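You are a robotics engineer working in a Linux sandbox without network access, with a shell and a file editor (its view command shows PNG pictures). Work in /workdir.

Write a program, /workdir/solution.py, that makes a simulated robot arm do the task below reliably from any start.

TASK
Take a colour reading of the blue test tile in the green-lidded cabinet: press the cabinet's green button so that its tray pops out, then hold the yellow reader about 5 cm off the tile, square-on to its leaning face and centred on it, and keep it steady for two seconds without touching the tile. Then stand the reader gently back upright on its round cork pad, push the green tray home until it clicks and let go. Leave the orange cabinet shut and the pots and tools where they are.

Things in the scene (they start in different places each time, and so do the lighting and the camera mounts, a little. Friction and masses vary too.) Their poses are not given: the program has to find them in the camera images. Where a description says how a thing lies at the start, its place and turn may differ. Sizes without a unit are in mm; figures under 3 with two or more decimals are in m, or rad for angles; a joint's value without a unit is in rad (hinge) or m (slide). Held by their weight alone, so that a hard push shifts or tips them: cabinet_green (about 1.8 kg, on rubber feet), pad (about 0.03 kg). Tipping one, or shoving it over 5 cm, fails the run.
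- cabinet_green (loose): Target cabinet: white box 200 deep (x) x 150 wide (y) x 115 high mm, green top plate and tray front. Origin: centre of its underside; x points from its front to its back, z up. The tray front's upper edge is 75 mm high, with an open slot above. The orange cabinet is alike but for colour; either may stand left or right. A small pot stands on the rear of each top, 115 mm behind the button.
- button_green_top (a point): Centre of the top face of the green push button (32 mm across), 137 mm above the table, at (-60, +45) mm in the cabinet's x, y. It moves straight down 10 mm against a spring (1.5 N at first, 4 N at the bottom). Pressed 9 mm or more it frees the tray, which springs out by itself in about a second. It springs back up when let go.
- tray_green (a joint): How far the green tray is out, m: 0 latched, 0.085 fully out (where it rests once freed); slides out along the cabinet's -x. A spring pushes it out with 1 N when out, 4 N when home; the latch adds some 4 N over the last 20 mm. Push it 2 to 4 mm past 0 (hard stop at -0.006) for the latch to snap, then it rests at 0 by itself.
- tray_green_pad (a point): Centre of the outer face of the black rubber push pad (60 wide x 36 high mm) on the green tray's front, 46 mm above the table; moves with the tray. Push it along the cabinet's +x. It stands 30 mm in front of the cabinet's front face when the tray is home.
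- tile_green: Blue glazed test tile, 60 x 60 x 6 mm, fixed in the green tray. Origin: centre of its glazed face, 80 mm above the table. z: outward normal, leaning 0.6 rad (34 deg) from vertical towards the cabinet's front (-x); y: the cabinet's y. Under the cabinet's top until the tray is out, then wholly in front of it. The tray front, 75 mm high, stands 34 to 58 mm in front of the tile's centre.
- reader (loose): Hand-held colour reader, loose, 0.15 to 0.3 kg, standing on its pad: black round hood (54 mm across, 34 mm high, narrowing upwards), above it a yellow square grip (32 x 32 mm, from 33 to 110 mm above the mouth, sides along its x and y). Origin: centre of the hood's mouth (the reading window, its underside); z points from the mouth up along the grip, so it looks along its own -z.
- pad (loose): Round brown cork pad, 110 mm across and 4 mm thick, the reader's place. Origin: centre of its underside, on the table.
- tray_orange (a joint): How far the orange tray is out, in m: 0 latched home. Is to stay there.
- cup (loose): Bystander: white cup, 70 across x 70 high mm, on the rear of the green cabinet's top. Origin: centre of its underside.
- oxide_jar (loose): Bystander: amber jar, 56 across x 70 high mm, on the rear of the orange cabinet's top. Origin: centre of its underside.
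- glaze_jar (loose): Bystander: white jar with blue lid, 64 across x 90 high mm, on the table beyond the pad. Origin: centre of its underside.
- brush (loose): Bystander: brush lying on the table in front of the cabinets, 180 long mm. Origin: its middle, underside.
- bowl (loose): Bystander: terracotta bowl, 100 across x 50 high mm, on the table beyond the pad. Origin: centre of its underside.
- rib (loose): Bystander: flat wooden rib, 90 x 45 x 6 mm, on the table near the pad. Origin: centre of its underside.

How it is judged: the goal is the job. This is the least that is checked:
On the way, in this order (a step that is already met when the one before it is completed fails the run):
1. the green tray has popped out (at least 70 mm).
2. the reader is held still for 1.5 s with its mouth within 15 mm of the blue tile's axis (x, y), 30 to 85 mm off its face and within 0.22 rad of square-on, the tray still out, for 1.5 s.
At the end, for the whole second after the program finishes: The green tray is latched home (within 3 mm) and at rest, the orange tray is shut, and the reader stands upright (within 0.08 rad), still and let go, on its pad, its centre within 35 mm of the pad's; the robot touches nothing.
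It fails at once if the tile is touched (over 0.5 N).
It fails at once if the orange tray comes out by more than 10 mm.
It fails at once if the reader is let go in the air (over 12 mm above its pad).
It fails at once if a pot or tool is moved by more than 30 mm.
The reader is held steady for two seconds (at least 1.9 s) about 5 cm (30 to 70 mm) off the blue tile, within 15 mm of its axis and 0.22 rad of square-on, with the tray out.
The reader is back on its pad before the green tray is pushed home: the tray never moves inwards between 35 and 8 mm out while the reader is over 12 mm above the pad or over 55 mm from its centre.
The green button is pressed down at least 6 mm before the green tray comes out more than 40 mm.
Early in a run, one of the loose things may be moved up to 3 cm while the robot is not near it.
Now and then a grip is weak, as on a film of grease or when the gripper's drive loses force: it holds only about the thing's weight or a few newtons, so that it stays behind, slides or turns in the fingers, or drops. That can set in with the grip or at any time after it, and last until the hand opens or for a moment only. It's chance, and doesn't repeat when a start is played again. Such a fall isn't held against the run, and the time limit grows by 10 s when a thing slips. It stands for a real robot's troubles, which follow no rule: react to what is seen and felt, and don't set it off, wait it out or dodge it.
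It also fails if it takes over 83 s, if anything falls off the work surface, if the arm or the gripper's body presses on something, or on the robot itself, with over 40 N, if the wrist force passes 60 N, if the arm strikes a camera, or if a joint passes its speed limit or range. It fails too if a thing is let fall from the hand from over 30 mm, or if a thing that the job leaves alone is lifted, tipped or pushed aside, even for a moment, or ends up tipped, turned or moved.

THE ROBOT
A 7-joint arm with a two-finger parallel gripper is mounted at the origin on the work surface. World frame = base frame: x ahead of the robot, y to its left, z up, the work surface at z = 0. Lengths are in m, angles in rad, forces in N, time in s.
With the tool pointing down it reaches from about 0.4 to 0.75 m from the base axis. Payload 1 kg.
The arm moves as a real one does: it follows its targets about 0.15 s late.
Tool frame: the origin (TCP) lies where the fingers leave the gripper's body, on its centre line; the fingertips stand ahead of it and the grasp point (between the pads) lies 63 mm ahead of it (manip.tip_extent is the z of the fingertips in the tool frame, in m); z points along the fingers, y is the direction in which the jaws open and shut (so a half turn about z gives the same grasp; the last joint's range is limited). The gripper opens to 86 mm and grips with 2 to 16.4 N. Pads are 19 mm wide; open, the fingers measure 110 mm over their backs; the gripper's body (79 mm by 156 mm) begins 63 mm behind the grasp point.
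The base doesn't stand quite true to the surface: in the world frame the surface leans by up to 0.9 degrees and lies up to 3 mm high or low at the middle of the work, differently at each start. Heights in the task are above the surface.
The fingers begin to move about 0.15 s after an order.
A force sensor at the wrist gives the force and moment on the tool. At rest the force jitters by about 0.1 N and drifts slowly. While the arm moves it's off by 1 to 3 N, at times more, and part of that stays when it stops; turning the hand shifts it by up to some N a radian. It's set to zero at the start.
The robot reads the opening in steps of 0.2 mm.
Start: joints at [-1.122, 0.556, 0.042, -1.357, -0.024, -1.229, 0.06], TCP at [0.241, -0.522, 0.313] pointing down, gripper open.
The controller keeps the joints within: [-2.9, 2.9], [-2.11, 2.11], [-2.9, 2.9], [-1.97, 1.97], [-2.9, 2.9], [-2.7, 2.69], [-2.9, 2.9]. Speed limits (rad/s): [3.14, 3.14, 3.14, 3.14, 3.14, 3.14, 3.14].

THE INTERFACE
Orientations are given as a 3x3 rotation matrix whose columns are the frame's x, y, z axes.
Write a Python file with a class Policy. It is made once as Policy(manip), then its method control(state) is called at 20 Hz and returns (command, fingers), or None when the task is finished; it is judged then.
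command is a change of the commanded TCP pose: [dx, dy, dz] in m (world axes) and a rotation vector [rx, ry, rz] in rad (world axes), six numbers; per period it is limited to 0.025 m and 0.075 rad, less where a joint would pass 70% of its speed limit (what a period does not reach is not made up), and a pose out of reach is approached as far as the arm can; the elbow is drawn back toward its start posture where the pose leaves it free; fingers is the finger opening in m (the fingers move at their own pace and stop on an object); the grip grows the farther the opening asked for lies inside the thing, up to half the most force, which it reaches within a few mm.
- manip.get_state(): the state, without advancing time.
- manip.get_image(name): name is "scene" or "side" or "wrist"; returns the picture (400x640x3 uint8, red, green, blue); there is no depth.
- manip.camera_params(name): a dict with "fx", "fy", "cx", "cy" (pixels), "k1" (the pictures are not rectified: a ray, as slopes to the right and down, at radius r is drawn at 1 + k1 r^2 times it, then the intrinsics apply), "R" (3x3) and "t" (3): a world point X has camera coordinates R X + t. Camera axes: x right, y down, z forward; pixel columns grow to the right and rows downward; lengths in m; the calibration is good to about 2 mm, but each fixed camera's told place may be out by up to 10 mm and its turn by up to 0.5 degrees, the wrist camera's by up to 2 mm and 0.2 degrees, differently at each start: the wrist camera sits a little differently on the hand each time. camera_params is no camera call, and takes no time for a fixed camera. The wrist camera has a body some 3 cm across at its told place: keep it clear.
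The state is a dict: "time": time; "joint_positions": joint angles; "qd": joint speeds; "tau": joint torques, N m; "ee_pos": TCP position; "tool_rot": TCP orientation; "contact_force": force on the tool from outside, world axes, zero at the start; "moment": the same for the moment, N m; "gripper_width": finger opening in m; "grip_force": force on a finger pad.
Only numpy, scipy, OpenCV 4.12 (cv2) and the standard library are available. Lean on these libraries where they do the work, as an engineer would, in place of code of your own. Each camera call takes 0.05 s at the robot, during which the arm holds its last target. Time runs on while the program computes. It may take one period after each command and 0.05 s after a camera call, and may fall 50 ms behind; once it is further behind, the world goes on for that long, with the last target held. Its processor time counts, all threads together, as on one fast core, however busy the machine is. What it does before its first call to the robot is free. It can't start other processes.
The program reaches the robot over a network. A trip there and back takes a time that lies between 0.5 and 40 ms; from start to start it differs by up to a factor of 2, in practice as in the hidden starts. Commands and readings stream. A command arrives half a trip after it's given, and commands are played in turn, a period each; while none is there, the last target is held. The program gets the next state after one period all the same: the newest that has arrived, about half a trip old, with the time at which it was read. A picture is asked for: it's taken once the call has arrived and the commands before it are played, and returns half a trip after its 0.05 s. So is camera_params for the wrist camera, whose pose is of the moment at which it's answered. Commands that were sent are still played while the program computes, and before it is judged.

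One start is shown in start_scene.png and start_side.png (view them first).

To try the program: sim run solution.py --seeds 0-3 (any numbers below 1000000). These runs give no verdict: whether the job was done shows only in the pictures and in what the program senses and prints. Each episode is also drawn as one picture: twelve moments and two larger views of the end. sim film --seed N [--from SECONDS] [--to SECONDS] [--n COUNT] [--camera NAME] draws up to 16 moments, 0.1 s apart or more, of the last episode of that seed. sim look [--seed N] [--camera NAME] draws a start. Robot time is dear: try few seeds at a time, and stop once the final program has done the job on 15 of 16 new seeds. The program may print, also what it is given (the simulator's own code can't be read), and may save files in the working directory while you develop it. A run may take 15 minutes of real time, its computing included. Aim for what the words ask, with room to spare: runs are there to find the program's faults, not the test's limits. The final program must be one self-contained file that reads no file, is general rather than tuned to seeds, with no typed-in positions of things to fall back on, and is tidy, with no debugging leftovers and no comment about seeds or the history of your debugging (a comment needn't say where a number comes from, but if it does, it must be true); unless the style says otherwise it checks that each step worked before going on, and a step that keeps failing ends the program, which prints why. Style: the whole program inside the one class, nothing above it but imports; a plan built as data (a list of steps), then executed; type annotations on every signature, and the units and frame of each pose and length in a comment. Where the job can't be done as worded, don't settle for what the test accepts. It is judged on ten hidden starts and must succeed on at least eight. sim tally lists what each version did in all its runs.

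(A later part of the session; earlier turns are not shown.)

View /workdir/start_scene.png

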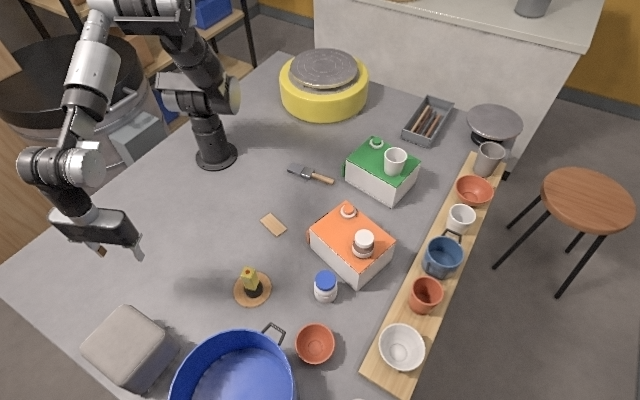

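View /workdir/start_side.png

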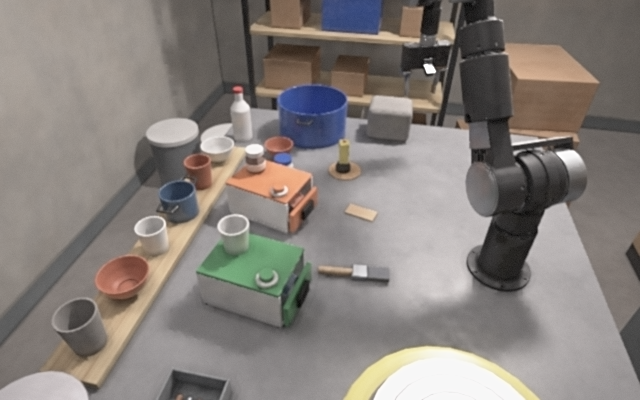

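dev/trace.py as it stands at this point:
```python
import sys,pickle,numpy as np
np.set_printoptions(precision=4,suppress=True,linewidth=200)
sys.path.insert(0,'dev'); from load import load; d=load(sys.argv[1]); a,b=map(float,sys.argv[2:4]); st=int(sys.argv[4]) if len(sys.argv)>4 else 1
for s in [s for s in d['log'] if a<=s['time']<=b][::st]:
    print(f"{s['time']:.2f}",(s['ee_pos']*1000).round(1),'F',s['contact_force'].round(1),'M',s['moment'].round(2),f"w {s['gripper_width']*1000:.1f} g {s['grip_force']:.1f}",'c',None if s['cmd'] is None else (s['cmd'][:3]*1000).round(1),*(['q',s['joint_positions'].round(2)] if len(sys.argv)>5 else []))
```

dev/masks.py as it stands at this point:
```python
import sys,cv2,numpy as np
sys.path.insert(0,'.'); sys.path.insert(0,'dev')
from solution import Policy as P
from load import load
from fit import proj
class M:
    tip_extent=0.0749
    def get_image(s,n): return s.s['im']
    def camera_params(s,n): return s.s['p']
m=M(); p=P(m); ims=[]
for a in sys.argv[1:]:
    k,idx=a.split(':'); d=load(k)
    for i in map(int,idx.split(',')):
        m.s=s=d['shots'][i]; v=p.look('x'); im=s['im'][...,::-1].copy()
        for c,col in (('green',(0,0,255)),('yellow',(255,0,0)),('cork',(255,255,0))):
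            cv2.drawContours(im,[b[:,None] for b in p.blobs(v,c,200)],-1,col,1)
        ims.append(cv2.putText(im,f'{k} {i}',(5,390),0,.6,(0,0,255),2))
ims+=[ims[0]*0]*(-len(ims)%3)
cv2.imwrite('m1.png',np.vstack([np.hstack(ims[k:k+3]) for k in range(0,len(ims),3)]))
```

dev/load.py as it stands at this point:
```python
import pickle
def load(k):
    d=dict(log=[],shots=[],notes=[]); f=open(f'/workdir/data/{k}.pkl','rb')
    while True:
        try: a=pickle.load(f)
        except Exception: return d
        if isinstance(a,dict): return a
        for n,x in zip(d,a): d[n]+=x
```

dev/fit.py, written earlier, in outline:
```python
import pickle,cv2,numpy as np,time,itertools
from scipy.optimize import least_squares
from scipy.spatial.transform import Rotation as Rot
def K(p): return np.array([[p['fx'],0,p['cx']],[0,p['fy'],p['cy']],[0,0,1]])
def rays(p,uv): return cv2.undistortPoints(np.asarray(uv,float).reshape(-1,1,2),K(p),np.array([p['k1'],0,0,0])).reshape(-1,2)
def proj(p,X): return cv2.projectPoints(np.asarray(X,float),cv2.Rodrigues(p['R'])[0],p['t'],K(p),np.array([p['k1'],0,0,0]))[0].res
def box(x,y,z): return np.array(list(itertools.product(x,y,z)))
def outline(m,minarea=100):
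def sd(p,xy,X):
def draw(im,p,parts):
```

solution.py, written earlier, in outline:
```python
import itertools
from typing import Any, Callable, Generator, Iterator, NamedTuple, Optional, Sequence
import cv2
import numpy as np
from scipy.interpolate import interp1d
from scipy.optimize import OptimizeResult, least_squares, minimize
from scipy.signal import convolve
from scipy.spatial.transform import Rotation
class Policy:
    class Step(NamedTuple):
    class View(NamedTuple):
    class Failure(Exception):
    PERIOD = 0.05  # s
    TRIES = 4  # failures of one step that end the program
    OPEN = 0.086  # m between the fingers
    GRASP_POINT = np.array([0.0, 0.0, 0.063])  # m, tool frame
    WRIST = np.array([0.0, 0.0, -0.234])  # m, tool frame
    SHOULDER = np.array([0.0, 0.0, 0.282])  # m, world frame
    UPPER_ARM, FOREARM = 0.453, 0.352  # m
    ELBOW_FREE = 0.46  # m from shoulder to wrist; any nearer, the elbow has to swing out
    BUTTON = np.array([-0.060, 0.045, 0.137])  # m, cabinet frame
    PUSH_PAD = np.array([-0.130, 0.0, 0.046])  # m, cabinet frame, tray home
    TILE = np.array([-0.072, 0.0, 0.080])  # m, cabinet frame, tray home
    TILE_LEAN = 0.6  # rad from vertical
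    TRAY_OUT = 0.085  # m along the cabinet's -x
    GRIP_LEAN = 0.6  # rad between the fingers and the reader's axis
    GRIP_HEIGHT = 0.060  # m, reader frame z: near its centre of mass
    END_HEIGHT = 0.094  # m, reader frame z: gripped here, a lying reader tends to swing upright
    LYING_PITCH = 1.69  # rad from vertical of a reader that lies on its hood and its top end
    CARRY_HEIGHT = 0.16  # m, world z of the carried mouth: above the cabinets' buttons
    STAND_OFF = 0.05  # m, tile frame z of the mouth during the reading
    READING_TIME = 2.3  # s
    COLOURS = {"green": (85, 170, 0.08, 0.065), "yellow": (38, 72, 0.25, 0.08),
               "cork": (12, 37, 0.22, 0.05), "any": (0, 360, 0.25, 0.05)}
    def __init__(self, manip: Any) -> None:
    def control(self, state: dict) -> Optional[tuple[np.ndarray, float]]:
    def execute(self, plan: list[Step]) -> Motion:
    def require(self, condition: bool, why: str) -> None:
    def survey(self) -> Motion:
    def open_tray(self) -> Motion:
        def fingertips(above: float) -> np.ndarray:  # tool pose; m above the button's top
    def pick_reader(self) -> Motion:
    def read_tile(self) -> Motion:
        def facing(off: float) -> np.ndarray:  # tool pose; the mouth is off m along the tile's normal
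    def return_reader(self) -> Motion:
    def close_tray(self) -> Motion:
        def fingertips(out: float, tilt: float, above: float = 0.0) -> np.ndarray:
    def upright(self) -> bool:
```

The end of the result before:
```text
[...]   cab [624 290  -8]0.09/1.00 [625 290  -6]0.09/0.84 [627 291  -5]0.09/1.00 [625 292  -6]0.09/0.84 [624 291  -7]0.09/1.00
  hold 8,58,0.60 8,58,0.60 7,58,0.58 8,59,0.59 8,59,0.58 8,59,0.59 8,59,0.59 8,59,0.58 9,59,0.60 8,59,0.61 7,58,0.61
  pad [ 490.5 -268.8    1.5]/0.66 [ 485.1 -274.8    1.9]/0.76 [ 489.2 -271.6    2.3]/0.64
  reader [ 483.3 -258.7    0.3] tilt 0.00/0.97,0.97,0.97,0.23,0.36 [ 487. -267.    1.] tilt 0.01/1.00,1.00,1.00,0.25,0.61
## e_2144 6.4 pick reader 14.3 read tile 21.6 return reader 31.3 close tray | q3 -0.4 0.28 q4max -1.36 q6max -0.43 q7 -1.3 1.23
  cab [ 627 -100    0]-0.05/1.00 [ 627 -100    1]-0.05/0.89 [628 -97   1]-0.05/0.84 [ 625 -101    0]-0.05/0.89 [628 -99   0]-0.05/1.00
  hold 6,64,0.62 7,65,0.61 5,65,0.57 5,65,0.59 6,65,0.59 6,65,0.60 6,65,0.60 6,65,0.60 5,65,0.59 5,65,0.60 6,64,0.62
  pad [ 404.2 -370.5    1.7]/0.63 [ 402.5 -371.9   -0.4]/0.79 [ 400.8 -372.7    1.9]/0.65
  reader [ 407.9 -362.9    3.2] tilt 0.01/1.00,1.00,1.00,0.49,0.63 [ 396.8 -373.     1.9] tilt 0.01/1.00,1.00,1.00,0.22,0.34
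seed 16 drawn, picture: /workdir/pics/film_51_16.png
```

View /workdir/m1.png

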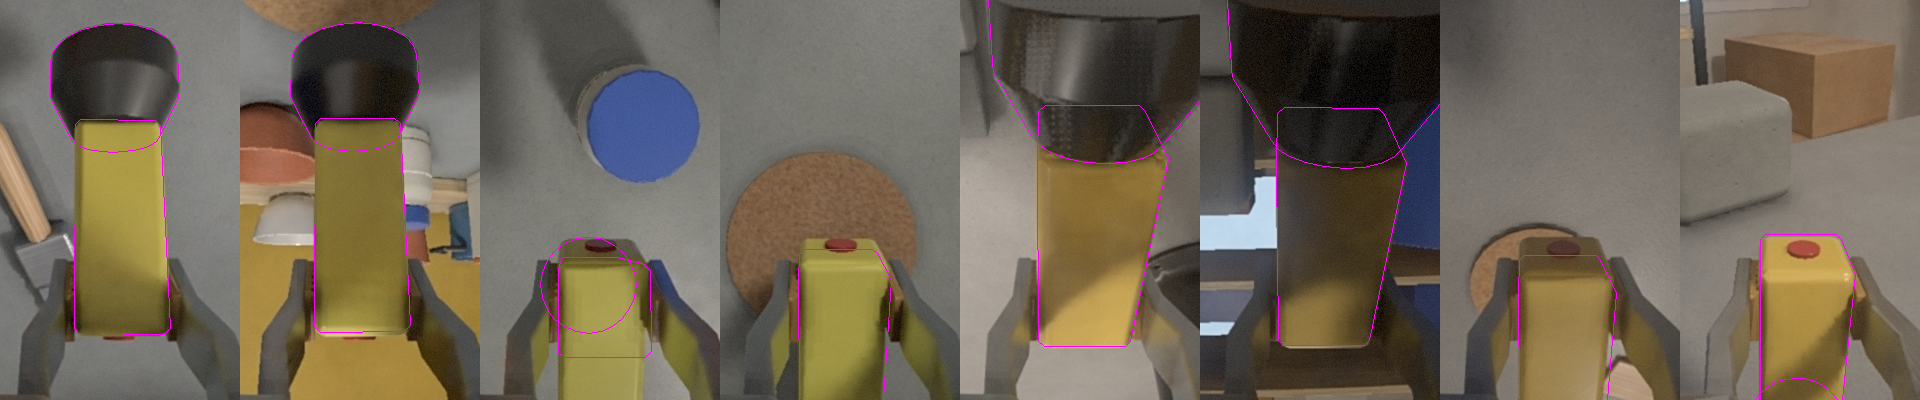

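```bash
cd /workdir; python3 dev/trace.py e_2752 37.0 42 2 | cut -c1-120; echo;  python3 dev/trace.py e_2752 47.5 51.5 2 | cut -c1-120; python3 dev/masks.py e_8736:2,3,4 e_112:10,11,12
```

View /workdir/m1.png

```text
37.02 [ 423.  -104.2  122.1] F [-2.6 -1.1  2.8] M [0.08 0.32 0.02] w 0.5 g 0.9 c [ 3.3 -0.5 -0.1]
37.12 [ 429.9 -105.2  121.9] F [-1.3 -1.1  3.1] M [0.06 0.28 0.02] w 0.5 g 0.9 c [ 3.3 -0.5 -0.1]
37.22 [ 435.3 -106.1  121.8] F [-2.2 -1.4  2.3] M [0.17 0.48 0.03] w 0.5 g 1.2 c [ 3.3 -0.5 -0.1]
37.32 [ 442.4 -107.2  121.7] F [-2.4 -1.  -0.5] M [0.22 0.56 0.05] w 0.5 g 1.3 c [ 3.  -0.4 -0.1]
37.42 [ 449.6 -108.4  121.5] F [-3.  -1.  -1.6] M [0.18 0.66 0.03] w 0.5 g 1.5 c [ 2.  -0.3 -0. ]
37.52 [ 456.  -109.4  121.3] F [-2.5 -0.8 -1.7] M [0.17 0.72 0.02] w 0.5 g 1.5 c [ 0.7 -0.1 -0. ]
37.62 [ 461.  -110.3  121.4] F [-3.  -0.7 -1.7] M [0.15 0.74 0.03] w 0.5 g 1.6 c [ 0.1 -0.  -0. ]
37.72 [ 463.8 -110.8  121.7] F [-3.  -1.  -2.2] M [0.14 0.74 0.03] w 0.5 g 1.5 c [0. 0. 0.]
37.82 [ 464.9 -110.9  121.8] F [-2.9 -1.4 -2.1] M [0.12 0.76 0.02] w 0.5 g 1.5 c [0. 0. 0.]
37.92 [ 465.4 -111.   121.9] F [-3.4 -1.3 -2.2] M [0.07 0.78 0.02] w 0.5 g 1.5 c [ 1.2 -0.2  0.1]
38.02 [ 465.8 -111.1  121.9] F [-3.4 -1.5 -2.1] M [0.04 0.82 0.02] w 0.5 g 1.6 c [ 1.2 -0.2  0.1]
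38.12 [ 467.5 -111.3  121.9] F [-3.2 -1.4 -2.2] M [0.05 0.87 0.01] w 0.5 g 1.7 c [ 1.2 -0.2  0.1]
38.22 [ 470.  -111.7  122.1] F [-2.9 -1.6 -2.2] M [0.03 0.85 0.01] w 0.5 g 1.7 c [ 1.2 -0.2  0.1]
38.32 [ 472.2 -112.   122.1] F [-3.3 -1.5 -2.3] M [ 0.02  0.88 -0.01] w 0.5 g 1.7 c [ 1.2 -0.2  0.1]
38.42 [ 473.7 -112.3  122.1] F [-4.8 -2.  -1.3] M [-0.06  1.08 -0.02] w 0.5 g 2.3 c [ 1.2 -0.2  0.1]
38.52 [ 476.1 -112.5  122.2] F [-5.1 -3.1 -1.7] M [-0.23  1.15 -0.05] w 0.5 g 2.4 c [ 1.2 -0.2  0.1]
38.62 [ 478.5 -112.2  122.2] F [-5.  -2.3 -1.7] M [-0.09  1.13 -0.04] w 0.5 g 2.5 c [ 1.2 -0.2  0.1]
38.72 [ 480.9 -112.   122.2] F [-5.  -1.8 -1. ] M [-0.01  1.17 -0.01] w 0.5 g 2.6 c [ 1.2 -0.2  0.1]
38.82 [ 483.  -112.2  122.2] F [-5.1 -2.  -1.1] M [-0.01  1.21 -0.01] w 0.5 g 2.7 c [ 1.2 -0.2  0.1]
38.92 [ 485.3 -112.3  122.3] F [-5.3 -1.7 -1. ] M [ 0.02  1.23 -0.01] w 0.5 g 2.8 c [ 1.2 -0.2  0.1]
39.02 [ 487.6 -112.4  122.3] F [-5.4 -1.5 -0.7] M [0.08 1.23 0.  ] w 0.5 g 2.8 c [0. 0. 0.]
39.12 [ 490.  -112.5  122.3] F [-4.9 -1.  -1.4] M [0.12 1.21 0.01] w 0.5 g 2.8 c [0. 0. 0.]
39.22 [ 491.7 -112.6  122.4] F [-4.4 -1.1 -2.2] M [0.1  1.08 0.01] w 0.5 g 2.4 c [ 0.5 -0.1  0. ]
39.32 [ 492.  -112.6  122.4] F [-4.8 -0.7 -2.6] M [0.22 1.15 0.03] w 0.5 g 2.5 c [ 0.5 -0.1  0. ]
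39.42 [ 492.1 -112.6  122.5] F [-5.2 -0.1 -2.5] M [0.3  1.25 0.04] w 0.5 g 2.8 c [ 0.5 -0.1  0. ]
39.52 [ 492.9 -112.8  122.5] F [-5.  -0.5 -2.9] M [0.25 1.21 0.04] w 0.5 g 2.6 c [ 0.5 -0.1  0. ]
39.62 [ 494.6 -113.3  122.7] F [-4.  -0.3 -3.3] M [0.21 1.08 0.01] w 0.5 g 2.3 c [ 0.5 -0.1  0. ]
39.72 [ 495.7 -113.8  123.1] F [-4.2 -0.4 -3.4] M [0.27 1.11 0.04] w 0.5 g 2.3 c [ 0.5 -0.1  0. ]
39.82 [ 496.8 -114.4  123.3] F [-4.1 -0.4 -3.4] M [0.29 1.11 0.04] w 0.5 g 2.3 c [ 0.5 -0.1  0. ]
39.92 [ 498.  -115.1  123.7] F [-3.6 -0.4 -3.2] M [0.28 1.09 0.04] w 0.5 g 2.3 c [ 0.5 -0.1  0. ]
40.02 [ 499.  -115.6  123.9] F [-3.6 -0.7 -3.3] M [0.28 1.1  0.04] w 0.5 g 2.3 c [ 0.5 -0.1  0. ]
40.12 [ 499.8 -115.9  124. ] F [-4.1 -0.3 -3.5] M [0.27 1.12 0.03] w 0.5 g 2.4 c [ 0.5 -0.1  0. ]
40.22 [ 500.7 -116.3  124. ] F [-4.1 -0.7 -3.5] M [0.25 1.13 0.02] w 0.5 g 2.3 c [ 0.5 -0.1  0. ]
40.32 [ 501.7 -116.7  124.1] F [-4.2 -0.7 -3.6] M [0.23 1.13 0.03] w 0.5 g 2.3 c [ 0.5 -0.1  0. ]
40.42 [ 502.6 -117.   124.2] F [-4.2 -0.3 -3.9] M [0.21 1.13 0.02] w 0.5 g 2.3 c [ 0.5 -0.1  0. ]
40.52 [ 503.5 -117.3  124.3] F [-4.4 -0.6 -3.9] M [0.2  1.14 0.03] w 0.5 g 2.4 c [ 0.5 -0.1  0. ]
40.62 [ 504.5 -117.5  124.3] F [-4.2 -0.3 -3.8] M [0.21 1.15 0.02] w 0.5 g 2.4 c [ 0.5 -0.1  0. ]
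40.72 [ 505.5 -117.7  124.4] F [-4.2 -0.8 -3.8] M [0.19 1.13 0.02] w 0.5 g 2.4 c [ 0.5 -0.1  0. ]
40.82 [ 506.5 -118.   124.5] F [-4.3 -1.1 -4. ] M [0.19 1.14 0.03] w 0.5 g 2.4 c [0. 0. 0.]
40.92 [ 507.3 -118.1  124.6] F [-4.2 -0.8 -3.7] M [0.17 1.11 0.03] w 0.5 g 2.3 c [0. 0. 0.]
41.02 [ 507.5 -118.2  124.7] F [-4.3 -0.9 -3.6] M [0.18 1.13 0.03] w 0.5 g 2.3 c [-0.8  0.1 -0. ]
41.12 [ 507.5 -118.2  124.7] F [-4.3 -0.9 -3.6] M [0.17 1.12 0.03] w 0.5 g 2.3 c [-3.7  0.6 -0.1]
41.22 [ 507.5 -118.2  124.7] F [-4.3 -1.  -3.1] M [0.17 1.12 0.03] w 0.5 g 2.4 c [-6.3  1.1 -0.2]
41.32 [ 504.8 -117.7  124.2] F [-1.3 -1.1  1. ] M [0.15 0.49 0.03] w 0.5 g 1.3 c [-5.8  1.  -0.2]
41.42 [ 492.7 -116.   124. ] F [-1.5 -0.8  1.1] M [0.15 0.46 0.03] w 0.5 g 1.0 c [-3.4  0.6  0.6]
41.52 [ 481.1 -114.3  124.1] F [-1.6 -1.9 -0.4] M [0.02 0.44 0.01] w 0.5 g 0.8 c [-1.8  0.3  3.3]
41.62 [ 471.4 -112.6  125.1] F [-1.5 -2.  -1. ] M [0.   0.53 0.01] w 0.5 g 0.9 c [-1.   0.2  6.7]
41.72 [ 466.6 -111.4  130.7] F [-1.  -1.  -1.6] M [0.04 0.45 0.01] w 0.5 g 0.8 c [-0.6  0.1  8.8]
41.82 [ 463.4 -110.5  142.1] F [ 0.3 -1.9  0.6] M [-0.03  0.07  0.01] w 0.5 g 0.0 c [-0.6  0.1  9.3]
41.92 [ 460.6 -109.5  157.4] F [-0.6 -1.6  0.5] M [0.01 0.11 0.02] w 0.5 g 0.0 c [-0.6  0.1  9.3]

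47.50 [ 450.3 -110.8  121.2] F [-2.  -1.1  3.1] M [0.15 0.39 0.03] w 0.5 g 1.1 c [ 3.4 -0.4  0.1]
47.60 [ 458.1 -111.9  121.2] F [-2.3 -2.5  1.4] M [-0.18  0.43  0.01] w 0.5 g 1.1 c [ 3.4 -0.4  0.1]
47.70 [ 465.2 -112.8  121.1] F [-2.8 -3.3 -0.2] M [-0.29  0.6  -0.  ] w 0.5 g 1.3 c [ 3.4 -0.4  0.1]
47.80 [ 472.7 -113.4  121.3] F [-3.  -3.6 -1. ] M [-0.26  0.69 -0.02] w 0.5 g 1.5 c [ 2.7 -0.3  0. ]
47.90 [ 480.  -113.9  121.7] F [-3.  -2.7 -0.8] M [-0.21  0.75 -0.01] w 0.5 g 1.6 c [ 1.4 -0.2  0. ]
48.00 [ 486.1 -114.3  122.1] F [-2.9 -3.  -1.2] M [-0.15  0.79 -0.02] w 0.5 g 1.6 c [ 0.3 -0.   0. ]
48.10 [ 490.1 -114.6  122.8] F [-3.1 -2.  -1.8] M [-0.07  0.8  -0.01] w 0.5 g 1.6 c [0. 0. 0.]
48.20 [ 492.2 -114.6  123.5] F [-3.  -2.2 -2.3] M [-0.04  0.78 -0.01] w 0.5 g 1.6 c [0. 0. 0.]
48.30 [ 492.8 -114.7  123.7] F [-3.1 -1.7 -2.3] M [-0.02  0.81 -0.  ] w 0.5 g 1.6 c [0. 0. 0.]
48.40 [ 493.2 -114.7  123.8] F [-3.1 -1.8 -2. ] M [-0.01  0.81 -0.  ] w 0.5 g 1.6 c [ 1.2 -0.2  0. ]
48.50 [ 493.9 -114.8  124.1] F [-3.7 -1.5 -2.6] M [0.03 0.9  0.  ] w 0.5 g 1.7 c [ 1.2 -0.2  0. ]
48.60 [ 496.9 -115.1  125.5] F [-3.4 -0.8 -2.5] M [0.08 0.87 0.01] w 0.5 g 1.8 c [ 1.2 -0.2  0. ]
48.70 [ 498.2 -115.3  126.4] F [-4.8 -1.4 -3.6] M [0.12 1.14 0.03] w 0.5 g 2.3 c [ 1.2 -0.2  0. ]
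48.80 [ 500.9 -115.7  126.3] F [-4.8 -1.6 -1.4] M [0.14 1.13 0.02] w 0.5 g 2.5 c [ 1.2 -0.2  0. ]
48.90 [ 503.5 -116.1  126.3] F [-5.1 -0.7 -0.2] M [0.14 1.14 0.02] w 0.5 g 2.7 c [ 1.2 -0.2  0. ]
49.00 [ 505.9 -116.5  126.3] F [-5.1 -1.1  0.7] M [0.15 1.17 0.02] w 0.5 g 2.8 c [ 1.2 -0.2  0. ]
49.10 [ 508.1 -116.8  126.3] F [-5.2 -1.   0.5] M [0.18 1.22 0.02] w 0.5 g 3.0 c [ 1.2 -0.2  0. ]
49.20 [ 510.3 -117.1  126.3] F [-5.6 -0.3  1.1] M [0.29 1.24 0.05] w 0.5 g 3.1 c [ 1.2 -0.2  0. ]
49.30 [ 512.8 -117.5  126.4] F [-5.3  0.3  0.5] M [0.34 1.1  0.07] w 0.5 g 2.6 c [ 1.2 -0.2  0. ]
49.40 [ 517.4 -118.4  126.8] F [-2.6 -0.  -1.9] M [0.29 0.82 0.06] w 0.5 g 1.9 c [0. 0. 0.]
49.50 [ 518.9 -118.7  126.6] F [-3.7  1.7  2.3] M [0.58 0.81 0.12] w 0.5 g 2.2 c [0. 0. 0.]
49.60 [ 520.6 -119.   126.4] F [-3.4  1.4  3.8] M [0.56 0.68 0.11] w 0.5 g 2.0 c [ 0.5 -0.1 -0.1]
49.70 [ 520.5 -119.5  125.9] F [-3.3  1.   3.5] M [0.5  0.64 0.11] w 0.5 g 1.8 c [ 0.5 -0.1 -0.1]
49.80 [ 520.3 -120.1  125.2] F [-3.4  1.   3.8] M [0.46 0.69 0.1 ] w 0.5 g 2.0 c [ 0.5 -0.1 -0.1]
49.90 [ 520.6 -120.4  124.7] F [-3.7  1.1  4.3] M [0.46 0.72 0.09] w 0.5 g 2.1 c [ 0.5 -0.1 -0.1]
50.00 [ 521.4 -120.8  124.3] F [-3.6  1.   4.2] M [0.46 0.73 0.08] w 0.5 g 2.1 c [ 0.5 -0.1 -0.1]
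50.10 [ 522.4 -121.   124.1] F [-3.9  0.4  4.8] M [0.36 0.72 0.07] w 0.5 g 2.1 c [ 0.5 -0.1 -0.1]
50.20 [ 523.2 -121.2  123.8] F [-4.1  0.1  4.7] M [0.31 0.74 0.05] w 0.5 g 2.1 c [ 0.5 -0.1 -0.1]
50.30 [ 523.8 -121.4  123.5] F [-4.6  0.1  5.2] M [0.28 0.82 0.04] w 0.5 g 2.4 c [ 0.5 -0.1 -0.1]
50.40 [ 524.1 -121.5  123.2] F [-5.3  0.4  6.2] M [0.32 0.96 0.06] w 0.5 g 2.9 c [ 0.5 -0.1 -0.1]
50.50 [ 524.3 -121.6  122.9] F [-6.1  0.4  6.7] M [0.35 1.11 0.05] w 0.5 g 3.3 c [ 0.5 -0.1 -0.1]
50.60 [ 524.5 -121.7  122.6] F [-7.   0.5  8. ] M [0.39 1.25 0.05] w 0.5 g 3.8 c [-0.2  0.   0. ]
50.70 [ 524.6 -121.8  122.4] F [-7.1  0.4  7.4] M [0.39 1.26 0.06] w 0.5 g 3.7 c [-2.1  0.4  0.1]
50.80 [ 524.6 -121.8  122.4] F [-7.   0.6  7.4] M [0.38 1.27 0.06] w 0.5 g 3.7 c [-5.4  1.   0.6]
50.90 [ 524.  -121.8  121.4] F [-4.  -0.7  4.9] M [0.18 0.75 0.03] w 0.5 g 2.1 c [-6.3  1.1  2.9]
51.00 [ 516.6 -120.7  121.2] F [-2.1 -2.7  0.8] M [-0.04  0.37  0.01] w 0.5 g 0.2 c [-3.7  0.6  6.5]
51.10 [ 507.4 -118.   127. ] F [ 0.6 -1.3  0.4] M [0.   0.07 0.02] w 0.5 g 0.0 c [-1.2  0.2  9.1]
51.20 [ 497.7 -116.2  139. ] F [ 0.  -1.3  0.8] M [0.   0.14 0.01] w 0.5 g 0.0 c [-0.6  0.   9.8]
51.30 [ 493.  -115.5  155.8] F [ 1.2 -2.6  1.6] M [-0.04  0.01  0.01] w 0.5 g 0.0 c [-0.6  0.   9.6]
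51.40 [ 487.9 -113.9  172.6] F [ 0.3 -1.8 -0.4] M [0.01 0.11 0.02] w 0.5 g 0.0 c [-0.5  0.   7.6]
51.50 [ 487.5 -114.2  191.9] F [ 0.1 -1.7  0.7] M [-0.01  0.08  0.02] w 0.5 g 0.0 c [-0.2  0.   3.9]
```

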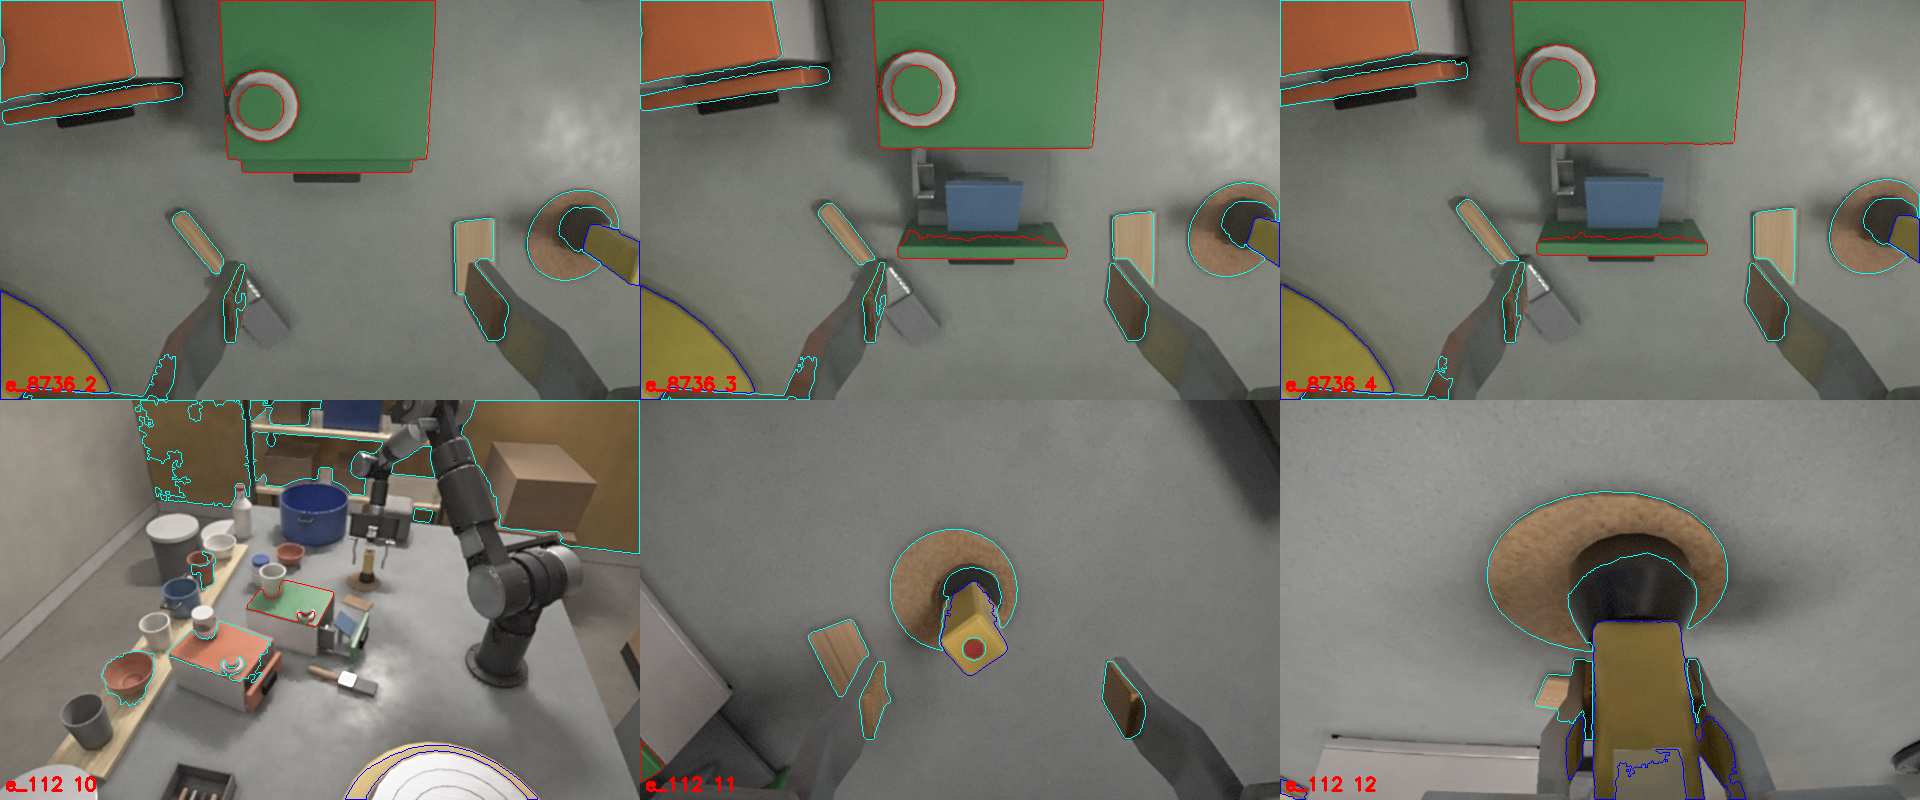

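```bash
cd /workdir; cat > dev/hue.py <<'E'
import sys,cv2,numpy as np,glob
sys.path.insert(0,'.'); sys.path.insert(0,'dev')
from solution import Policy as P
from load import load
from fit import proj
class M:
    tip_extent=0.0749
    def get_image(s,n): return s.s['im']
    def camera_params(s,n): return s.s['p']
m=M(); p=P(m)
for f in sorted(sum([glob.glob(f'data/{t}_*.pkl') for t in sys.argv[1:]],[])):
    d=load(f[5:-4])
    for s in d['shots']:
        o=[g for g in s['fits'] if len(g['r'][1])==0]; r=[g for g in o if np.ptp(g['parts'][0][:,2])>.005]; pd=[g for g in o if np.ptp(g['parts'][0][:,2])<.005]
        if r and pd:
            T=max(r,key=lambda g:g['r'][2])['r'][0]; m.s=s; v=p.look('w')
            def reg(X): k=np.zeros((400,640),'u1'); cv2.fillConvexPoly(k,cv2.convexHull(proj(s['p'],X).round().astype('i4')),1); return k
            er=lambda k,n=5: cv2.erode(k,np.ones((n,n),'u1'))>0; di=lambda k: cv2.dilate(k,np.ones((9,9),'u1'))>0
            g,c,h,k=reg(p.apply(T,p.grip)),reg(p.apply(T,p.cap)),reg(p.apply(T,p.hood)),reg(pd[0]['parts'][0])
            out=[]
            for im in (v.rgb,):
                H=cv2.cvtColor(im,cv2.COLOR_RGB2HSV)
                for n,k2 in (('pad',er(k)&~di(g)&~di(h)),('side',er(g)&~di(c)),('top',er(c))):
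                    if k2.sum(): out.append(f"{n} {np.percentile(H[k2][:,0],[10,50,90]).round().astype(int)} s{np.median(H[k2][:,1]):.2f} v{np.median(H[k2][:,2]):.2f}")
            print(f[5:-4].ljust(7),*out,sep='  '); break
E
python3 dev/hue.py c e; python3 dev/trace.py e_112 35 58 10 q | cut -c1-32,85-
```

```text
c_0      pad [29 30 30] s0.37 v0.57  side [43 44 45] s0.43 v0.64  top [18 47 47] s0.52 v0.67
c_2656   pad [27 28 29] s0.43 v0.50  side [39 41 42] s0.51 v0.41  top [16 46 46] s0.54 v0.60
c_3648   pad [29 29 30] s0.41 v0.53  side [42 43 46] s0.47 v0.36  top [16 49 50] s0.53 v0.68
c_3664   pad [26 27 27] s0.41 v0.46  side [47 50 51] s0.46 v0.34  top [29 53 54] s0.51 v0.62
c_3776   pad [23 24 24] s0.43 v0.61  side [42 45 47] s0.47 v0.58  top [25 50 50] s0.55 v0.71
c_4624   pad [32 32 33] s0.44 v0.49  side [47 50 54] s0.45 v0.35  top [23 55 56] s0.53 v0.62
c_4672   pad [28 29 30] s0.40 v0.52  side [36 37 39] s0.41 v0.38  top [19 44 44] s0.52 v0.61
c_9456   pad [24 25 25] s0.39 v0.55  side [44 46 47] s0.36 v0.54  top [21 51 51] s0.49 v0.68
e_112    pad [28 29 29] s0.40 v0.54  side [36 37 38] s0.49 v0.45  top [15 41 42] s0.56 v0.72
e_1744   pad [26 27 28] s0.42 v0.54  side [38 39 40] s0.49 v0.48  top [18 43 44] s0.54 v0.67
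e_2144   pad [33 33 34] s0.42 v0.60  side [50 52 52] s0.49 v0.69  top [16 53 54] s0.54 v0.71
e_2752   pad [25 26 27] s0.41 v0.52  side [40 45 49] s0.47 v0.35  top [20 50 50] s0.52 v0.72
e_3264   pad [26 27 27] s0.41 v0.57  side [37 39 43] s0.50 v0.43  top [17 46 47] s0.53 v0.66
e_400    pad [29 29 30] s0.41 v0.52  side [44 49 51] s0.43 v0.37  top [19 56 57] s0.47 v0.67
e_6320   pad [28 29 30] s0.40 v0.54  side [40 42 45] s0.47 v0.39  top [20 50 51] s0.53 v0.58
e_7856   pad [25 25 26] s0.41 v0.58  side [38 40 41] s0.45 v0.61  top [16 43 44] s0.55 v0.75
e_8160   pad [31 32 32] s0.41 v0.54  side [41 44 45] s0.44 v0.52  top [17 47 47] s0.56 v0.67
e_8688   pad [30 31 31] s0.43 v0.56  side [43 45 46] s0.48 v0.60  top [16 47 48] s0.54 v0.71
e_8736   pad [24 25 26] s0.38 v0.49  side [41 42 44] s0.50 v0.45  top [19 48 49] s0.52 v0.66
e_9616   pad [30 31 31] s0.40 v0.56  side [42 44 45] s0.48 v0.41  top [19 49 50] s0.52 v0.73
35.01 [320.1  21.5 271.7] F [-0.0.3  0.  -0.1] q [ 0.3   0.3  -0.23 -1.96  0.11 -1.15  0.07]
35.51 [322.2  22.4 271.2] F [-0.  0.  -0.1] q [ 0.58  0.34 -0.56 -1.96  0.24 -1.01 -0.01]
36.01 [324.   21.7 268.5] F [ 0.. 0. 0.] q [ 0.77  0.42 -0.81 -1.96  0.4  -0.94 -0.12]
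36.78 [325.6  17.  263.5] F [-0.2.7 -0.3 -3.7] q [ 0.77  0.44 -0.83 -1.97  0.42 -0.92 -0.13]
37.28 [346.1  15.2 234. ] F [-0.. 0. 0.] q [ 0.68  0.52 -0.76 -1.96  0.46 -0.87 -0.18]
37.98 [348.5  15.4 232.4] F [-0.. 0. 0.] q [ 0.67  0.52 -0.75 -1.95  0.46 -0.86 -0.18]
38.90 [348.5  15.2 232.4] F [-0.. 0. 0.] q [ 0.67  0.52 -0.75 -1.95  0.46 -0.86 -0.18]
39.99 [348.5  15.2 232.4] F [-0.. 0. 0.] q [ 0.67  0.52 -0.75 -1.95  0.46 -0.86 -0.18]
40.70 [349.   16.5 234.2] F [-0.0.  -0.   4.9] q [ 0.67  0.52 -0.75 -1.95  0.46 -0.87 -0.17]
41.20 [347.9  16.5 271.5] F [-0.0.3 -0.  -0.1] q [ 0.71  0.48 -0.8  -1.88  0.4  -1.   -0.13]
41.70 [345.3  14.6 275.7] F [-0.0.6 -0.  -0.1] q [ 0.64  0.52 -0.76 -1.81  0.37 -1.15 -0.17]
42.20 [343.5  10.2 272.7] F [-0.3.3 -6.7 -0.1] q [ 0.47  0.64 -0.62 -1.68  0.29 -1.48 -0.23]
42.70 [369.7 -56.6 272.2] F [-0.1.9 -8.1 -0.1] q [ 0.15  0.69 -0.57 -1.57  0.41 -1.59 -0.  ]
43.20 [ 384.4 -138.3  271.4] F [ [ 0.  -8.9 -0.1] q [-0.16  0.7  -0.54 -1.52  0.58 -1.6   0.29]
43.70 [ 381.9 -228.7  267.4] F [ [-2.1 -9.3 -0.1] q [-0.44  0.69 -0.51 -1.51  0.73 -1.53  0.59]
44.20 [ 360.5 -316.   258.6] F [ [ -0.1  -0.3 -12.1] q [-0.66  0.67 -0.48 -1.55  0.86 -1.37  0.84]
44.70 [ 358.1 -326.4  168. ] F [ [0. 0. 0.] q [-0.78  0.76 -0.33 -1.65  0.9  -1.16  0.76]
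45.40 [ 358.6 -323.1  156.7] F [ [ 0.2 -0.2 -3.6] q [-0.84  0.75 -0.23 -1.68  0.87 -1.1   0.78]
45.90 [ 360.5 -325.6  124. ] F [ [ 0.  -0.  -0.4] q [-0.89  0.79 -0.15 -1.7   0.86 -1.02  0.75]
46.40 [ 360.6 -325.2  113.7] F [ [ 0.  -0.  -0.5] q [-0.92  0.79 -0.1  -1.71  0.84 -0.99  0.76]
46.90 [ 361.1 -326.   111.3] F [ [ 0.  -0.  -0.5] q [-0.95  0.79 -0.06 -1.72  0.82 -0.96  0.77]
47.40 [ 361.5 -326.4  108.1] F [. 0. 0.] q [-0.97  0.79 -0.03 -1.73  0.8  -0.94  0.78]
47.90 [ 361.3 -326.2  106.2] F [ [-1.7 -1.8  3.5] q [-0.99  0.78 -0.   -1.74  0.78 -0.93  0.79]
48.40 [ 336.6 -348.7  189.3] F [ [1.2 1.  8.1] q [-1.04  0.65 -0.02 -1.69  0.69 -1.11  0.89]
48.90 [ 341.7 -343.1  254. ] F [.  1.7 0.7] q [-0.99  0.54  0.04 -1.61  0.46 -1.23  0.8 ]
49.40 [ 362.7 -327.3  263. ] F [.9 1.9 0.7] q [-0.88  0.49  0.12 -1.61  0.21 -1.19  0.52]
49.90 [ 381.1 -308.6  269.8] F [.7 0.8 0.3] q [-0.77  0.43  0.15 -1.69 -0.   -1.07  0.22]
50.58 [ 389.  -300.4  272.2] F [ [0.7 1.5 0.3] q [-0.7   0.41  0.12 -1.72 -0.06 -1.01  0.1 ]
51.08 [ 420.5 -236.5  281.7] F [3.8 18.2  3.3] q [-0.56  0.38  0.13 -1.74 -0.06 -1.02  0.14]
51.58 [448.6 -54.7 315.6] F [-0.1.   7.4  1.4] q [-0.24  0.27  0.22 -1.79 -0.06 -1.08  0.24]
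52.31 [439.1   5.1 326.7] F [-0.1.3  0.2 -1.2] q [-0.1   0.24  0.2  -1.8  -0.05 -1.11  0.27]
52.81 [396.5  12.7 287.9] F [-1.  0.3 -2.4] q [ 0.02  0.24  0.07 -1.93 -0.01 -1.01  0.25]
53.31 [365.3  17.6 257.9] F [-0..1  0.2 -2. ] q [ 0.32  0.32 -0.27 -1.96  0.13 -0.94  0.12]
53.81 [344.2  20.5 236.9] F [-0..1  0.2 -2.2] q [ 0.54  0.44 -0.56 -1.96  0.32 -0.91 -0.05]
54.31 [330.6  22.7 202.8] F [-0..   0.  -7.2] q [ 0.7   0.66 -0.85 -1.96  0.64 -0.92 -0.36]
54.81 [329.4  23.  129.1] F [-0..   0.  -0.2] q [ 0.74  1.11 -1.13 -1.96  1.16 -1.09 -0.84]
55.31 [327.6  21.1 120.2] F [-0..  -0.3 -0.1] q [ 0.74  1.18 -1.18 -1.97  1.24 -1.14 -0.9 ]
55.81 [345.6  17.7 117.5] F [-2.-0.6 -0.1] q [ 0.74  1.18 -1.18 -1.97  1.31 -1.09 -0.93]
56.31 [380.3  11.1 119. ] F [-2.-0.1 -0. ] q [ 0.72  1.17 -1.18 -1.95  1.42 -1.01 -0.99]
56.81 [386.9   9.7 119. ] F [-3.-0.1 -0. ] q [ 0.72  1.17 -1.18 -1.95  1.44 -1.   -1.  ]
57.31 [397.6   8.1 119.2] F [-6..2 -0.1 -0. ] q [ 0.71  1.17 -1.18 -1.92  1.43 -1.   -0.98]
57.81 [409.6   6.3 119.3] F [-5. 0. 0.] q [ 0.7   1.18 -1.18 -1.89  1.42 -1.01 -0.96]
```

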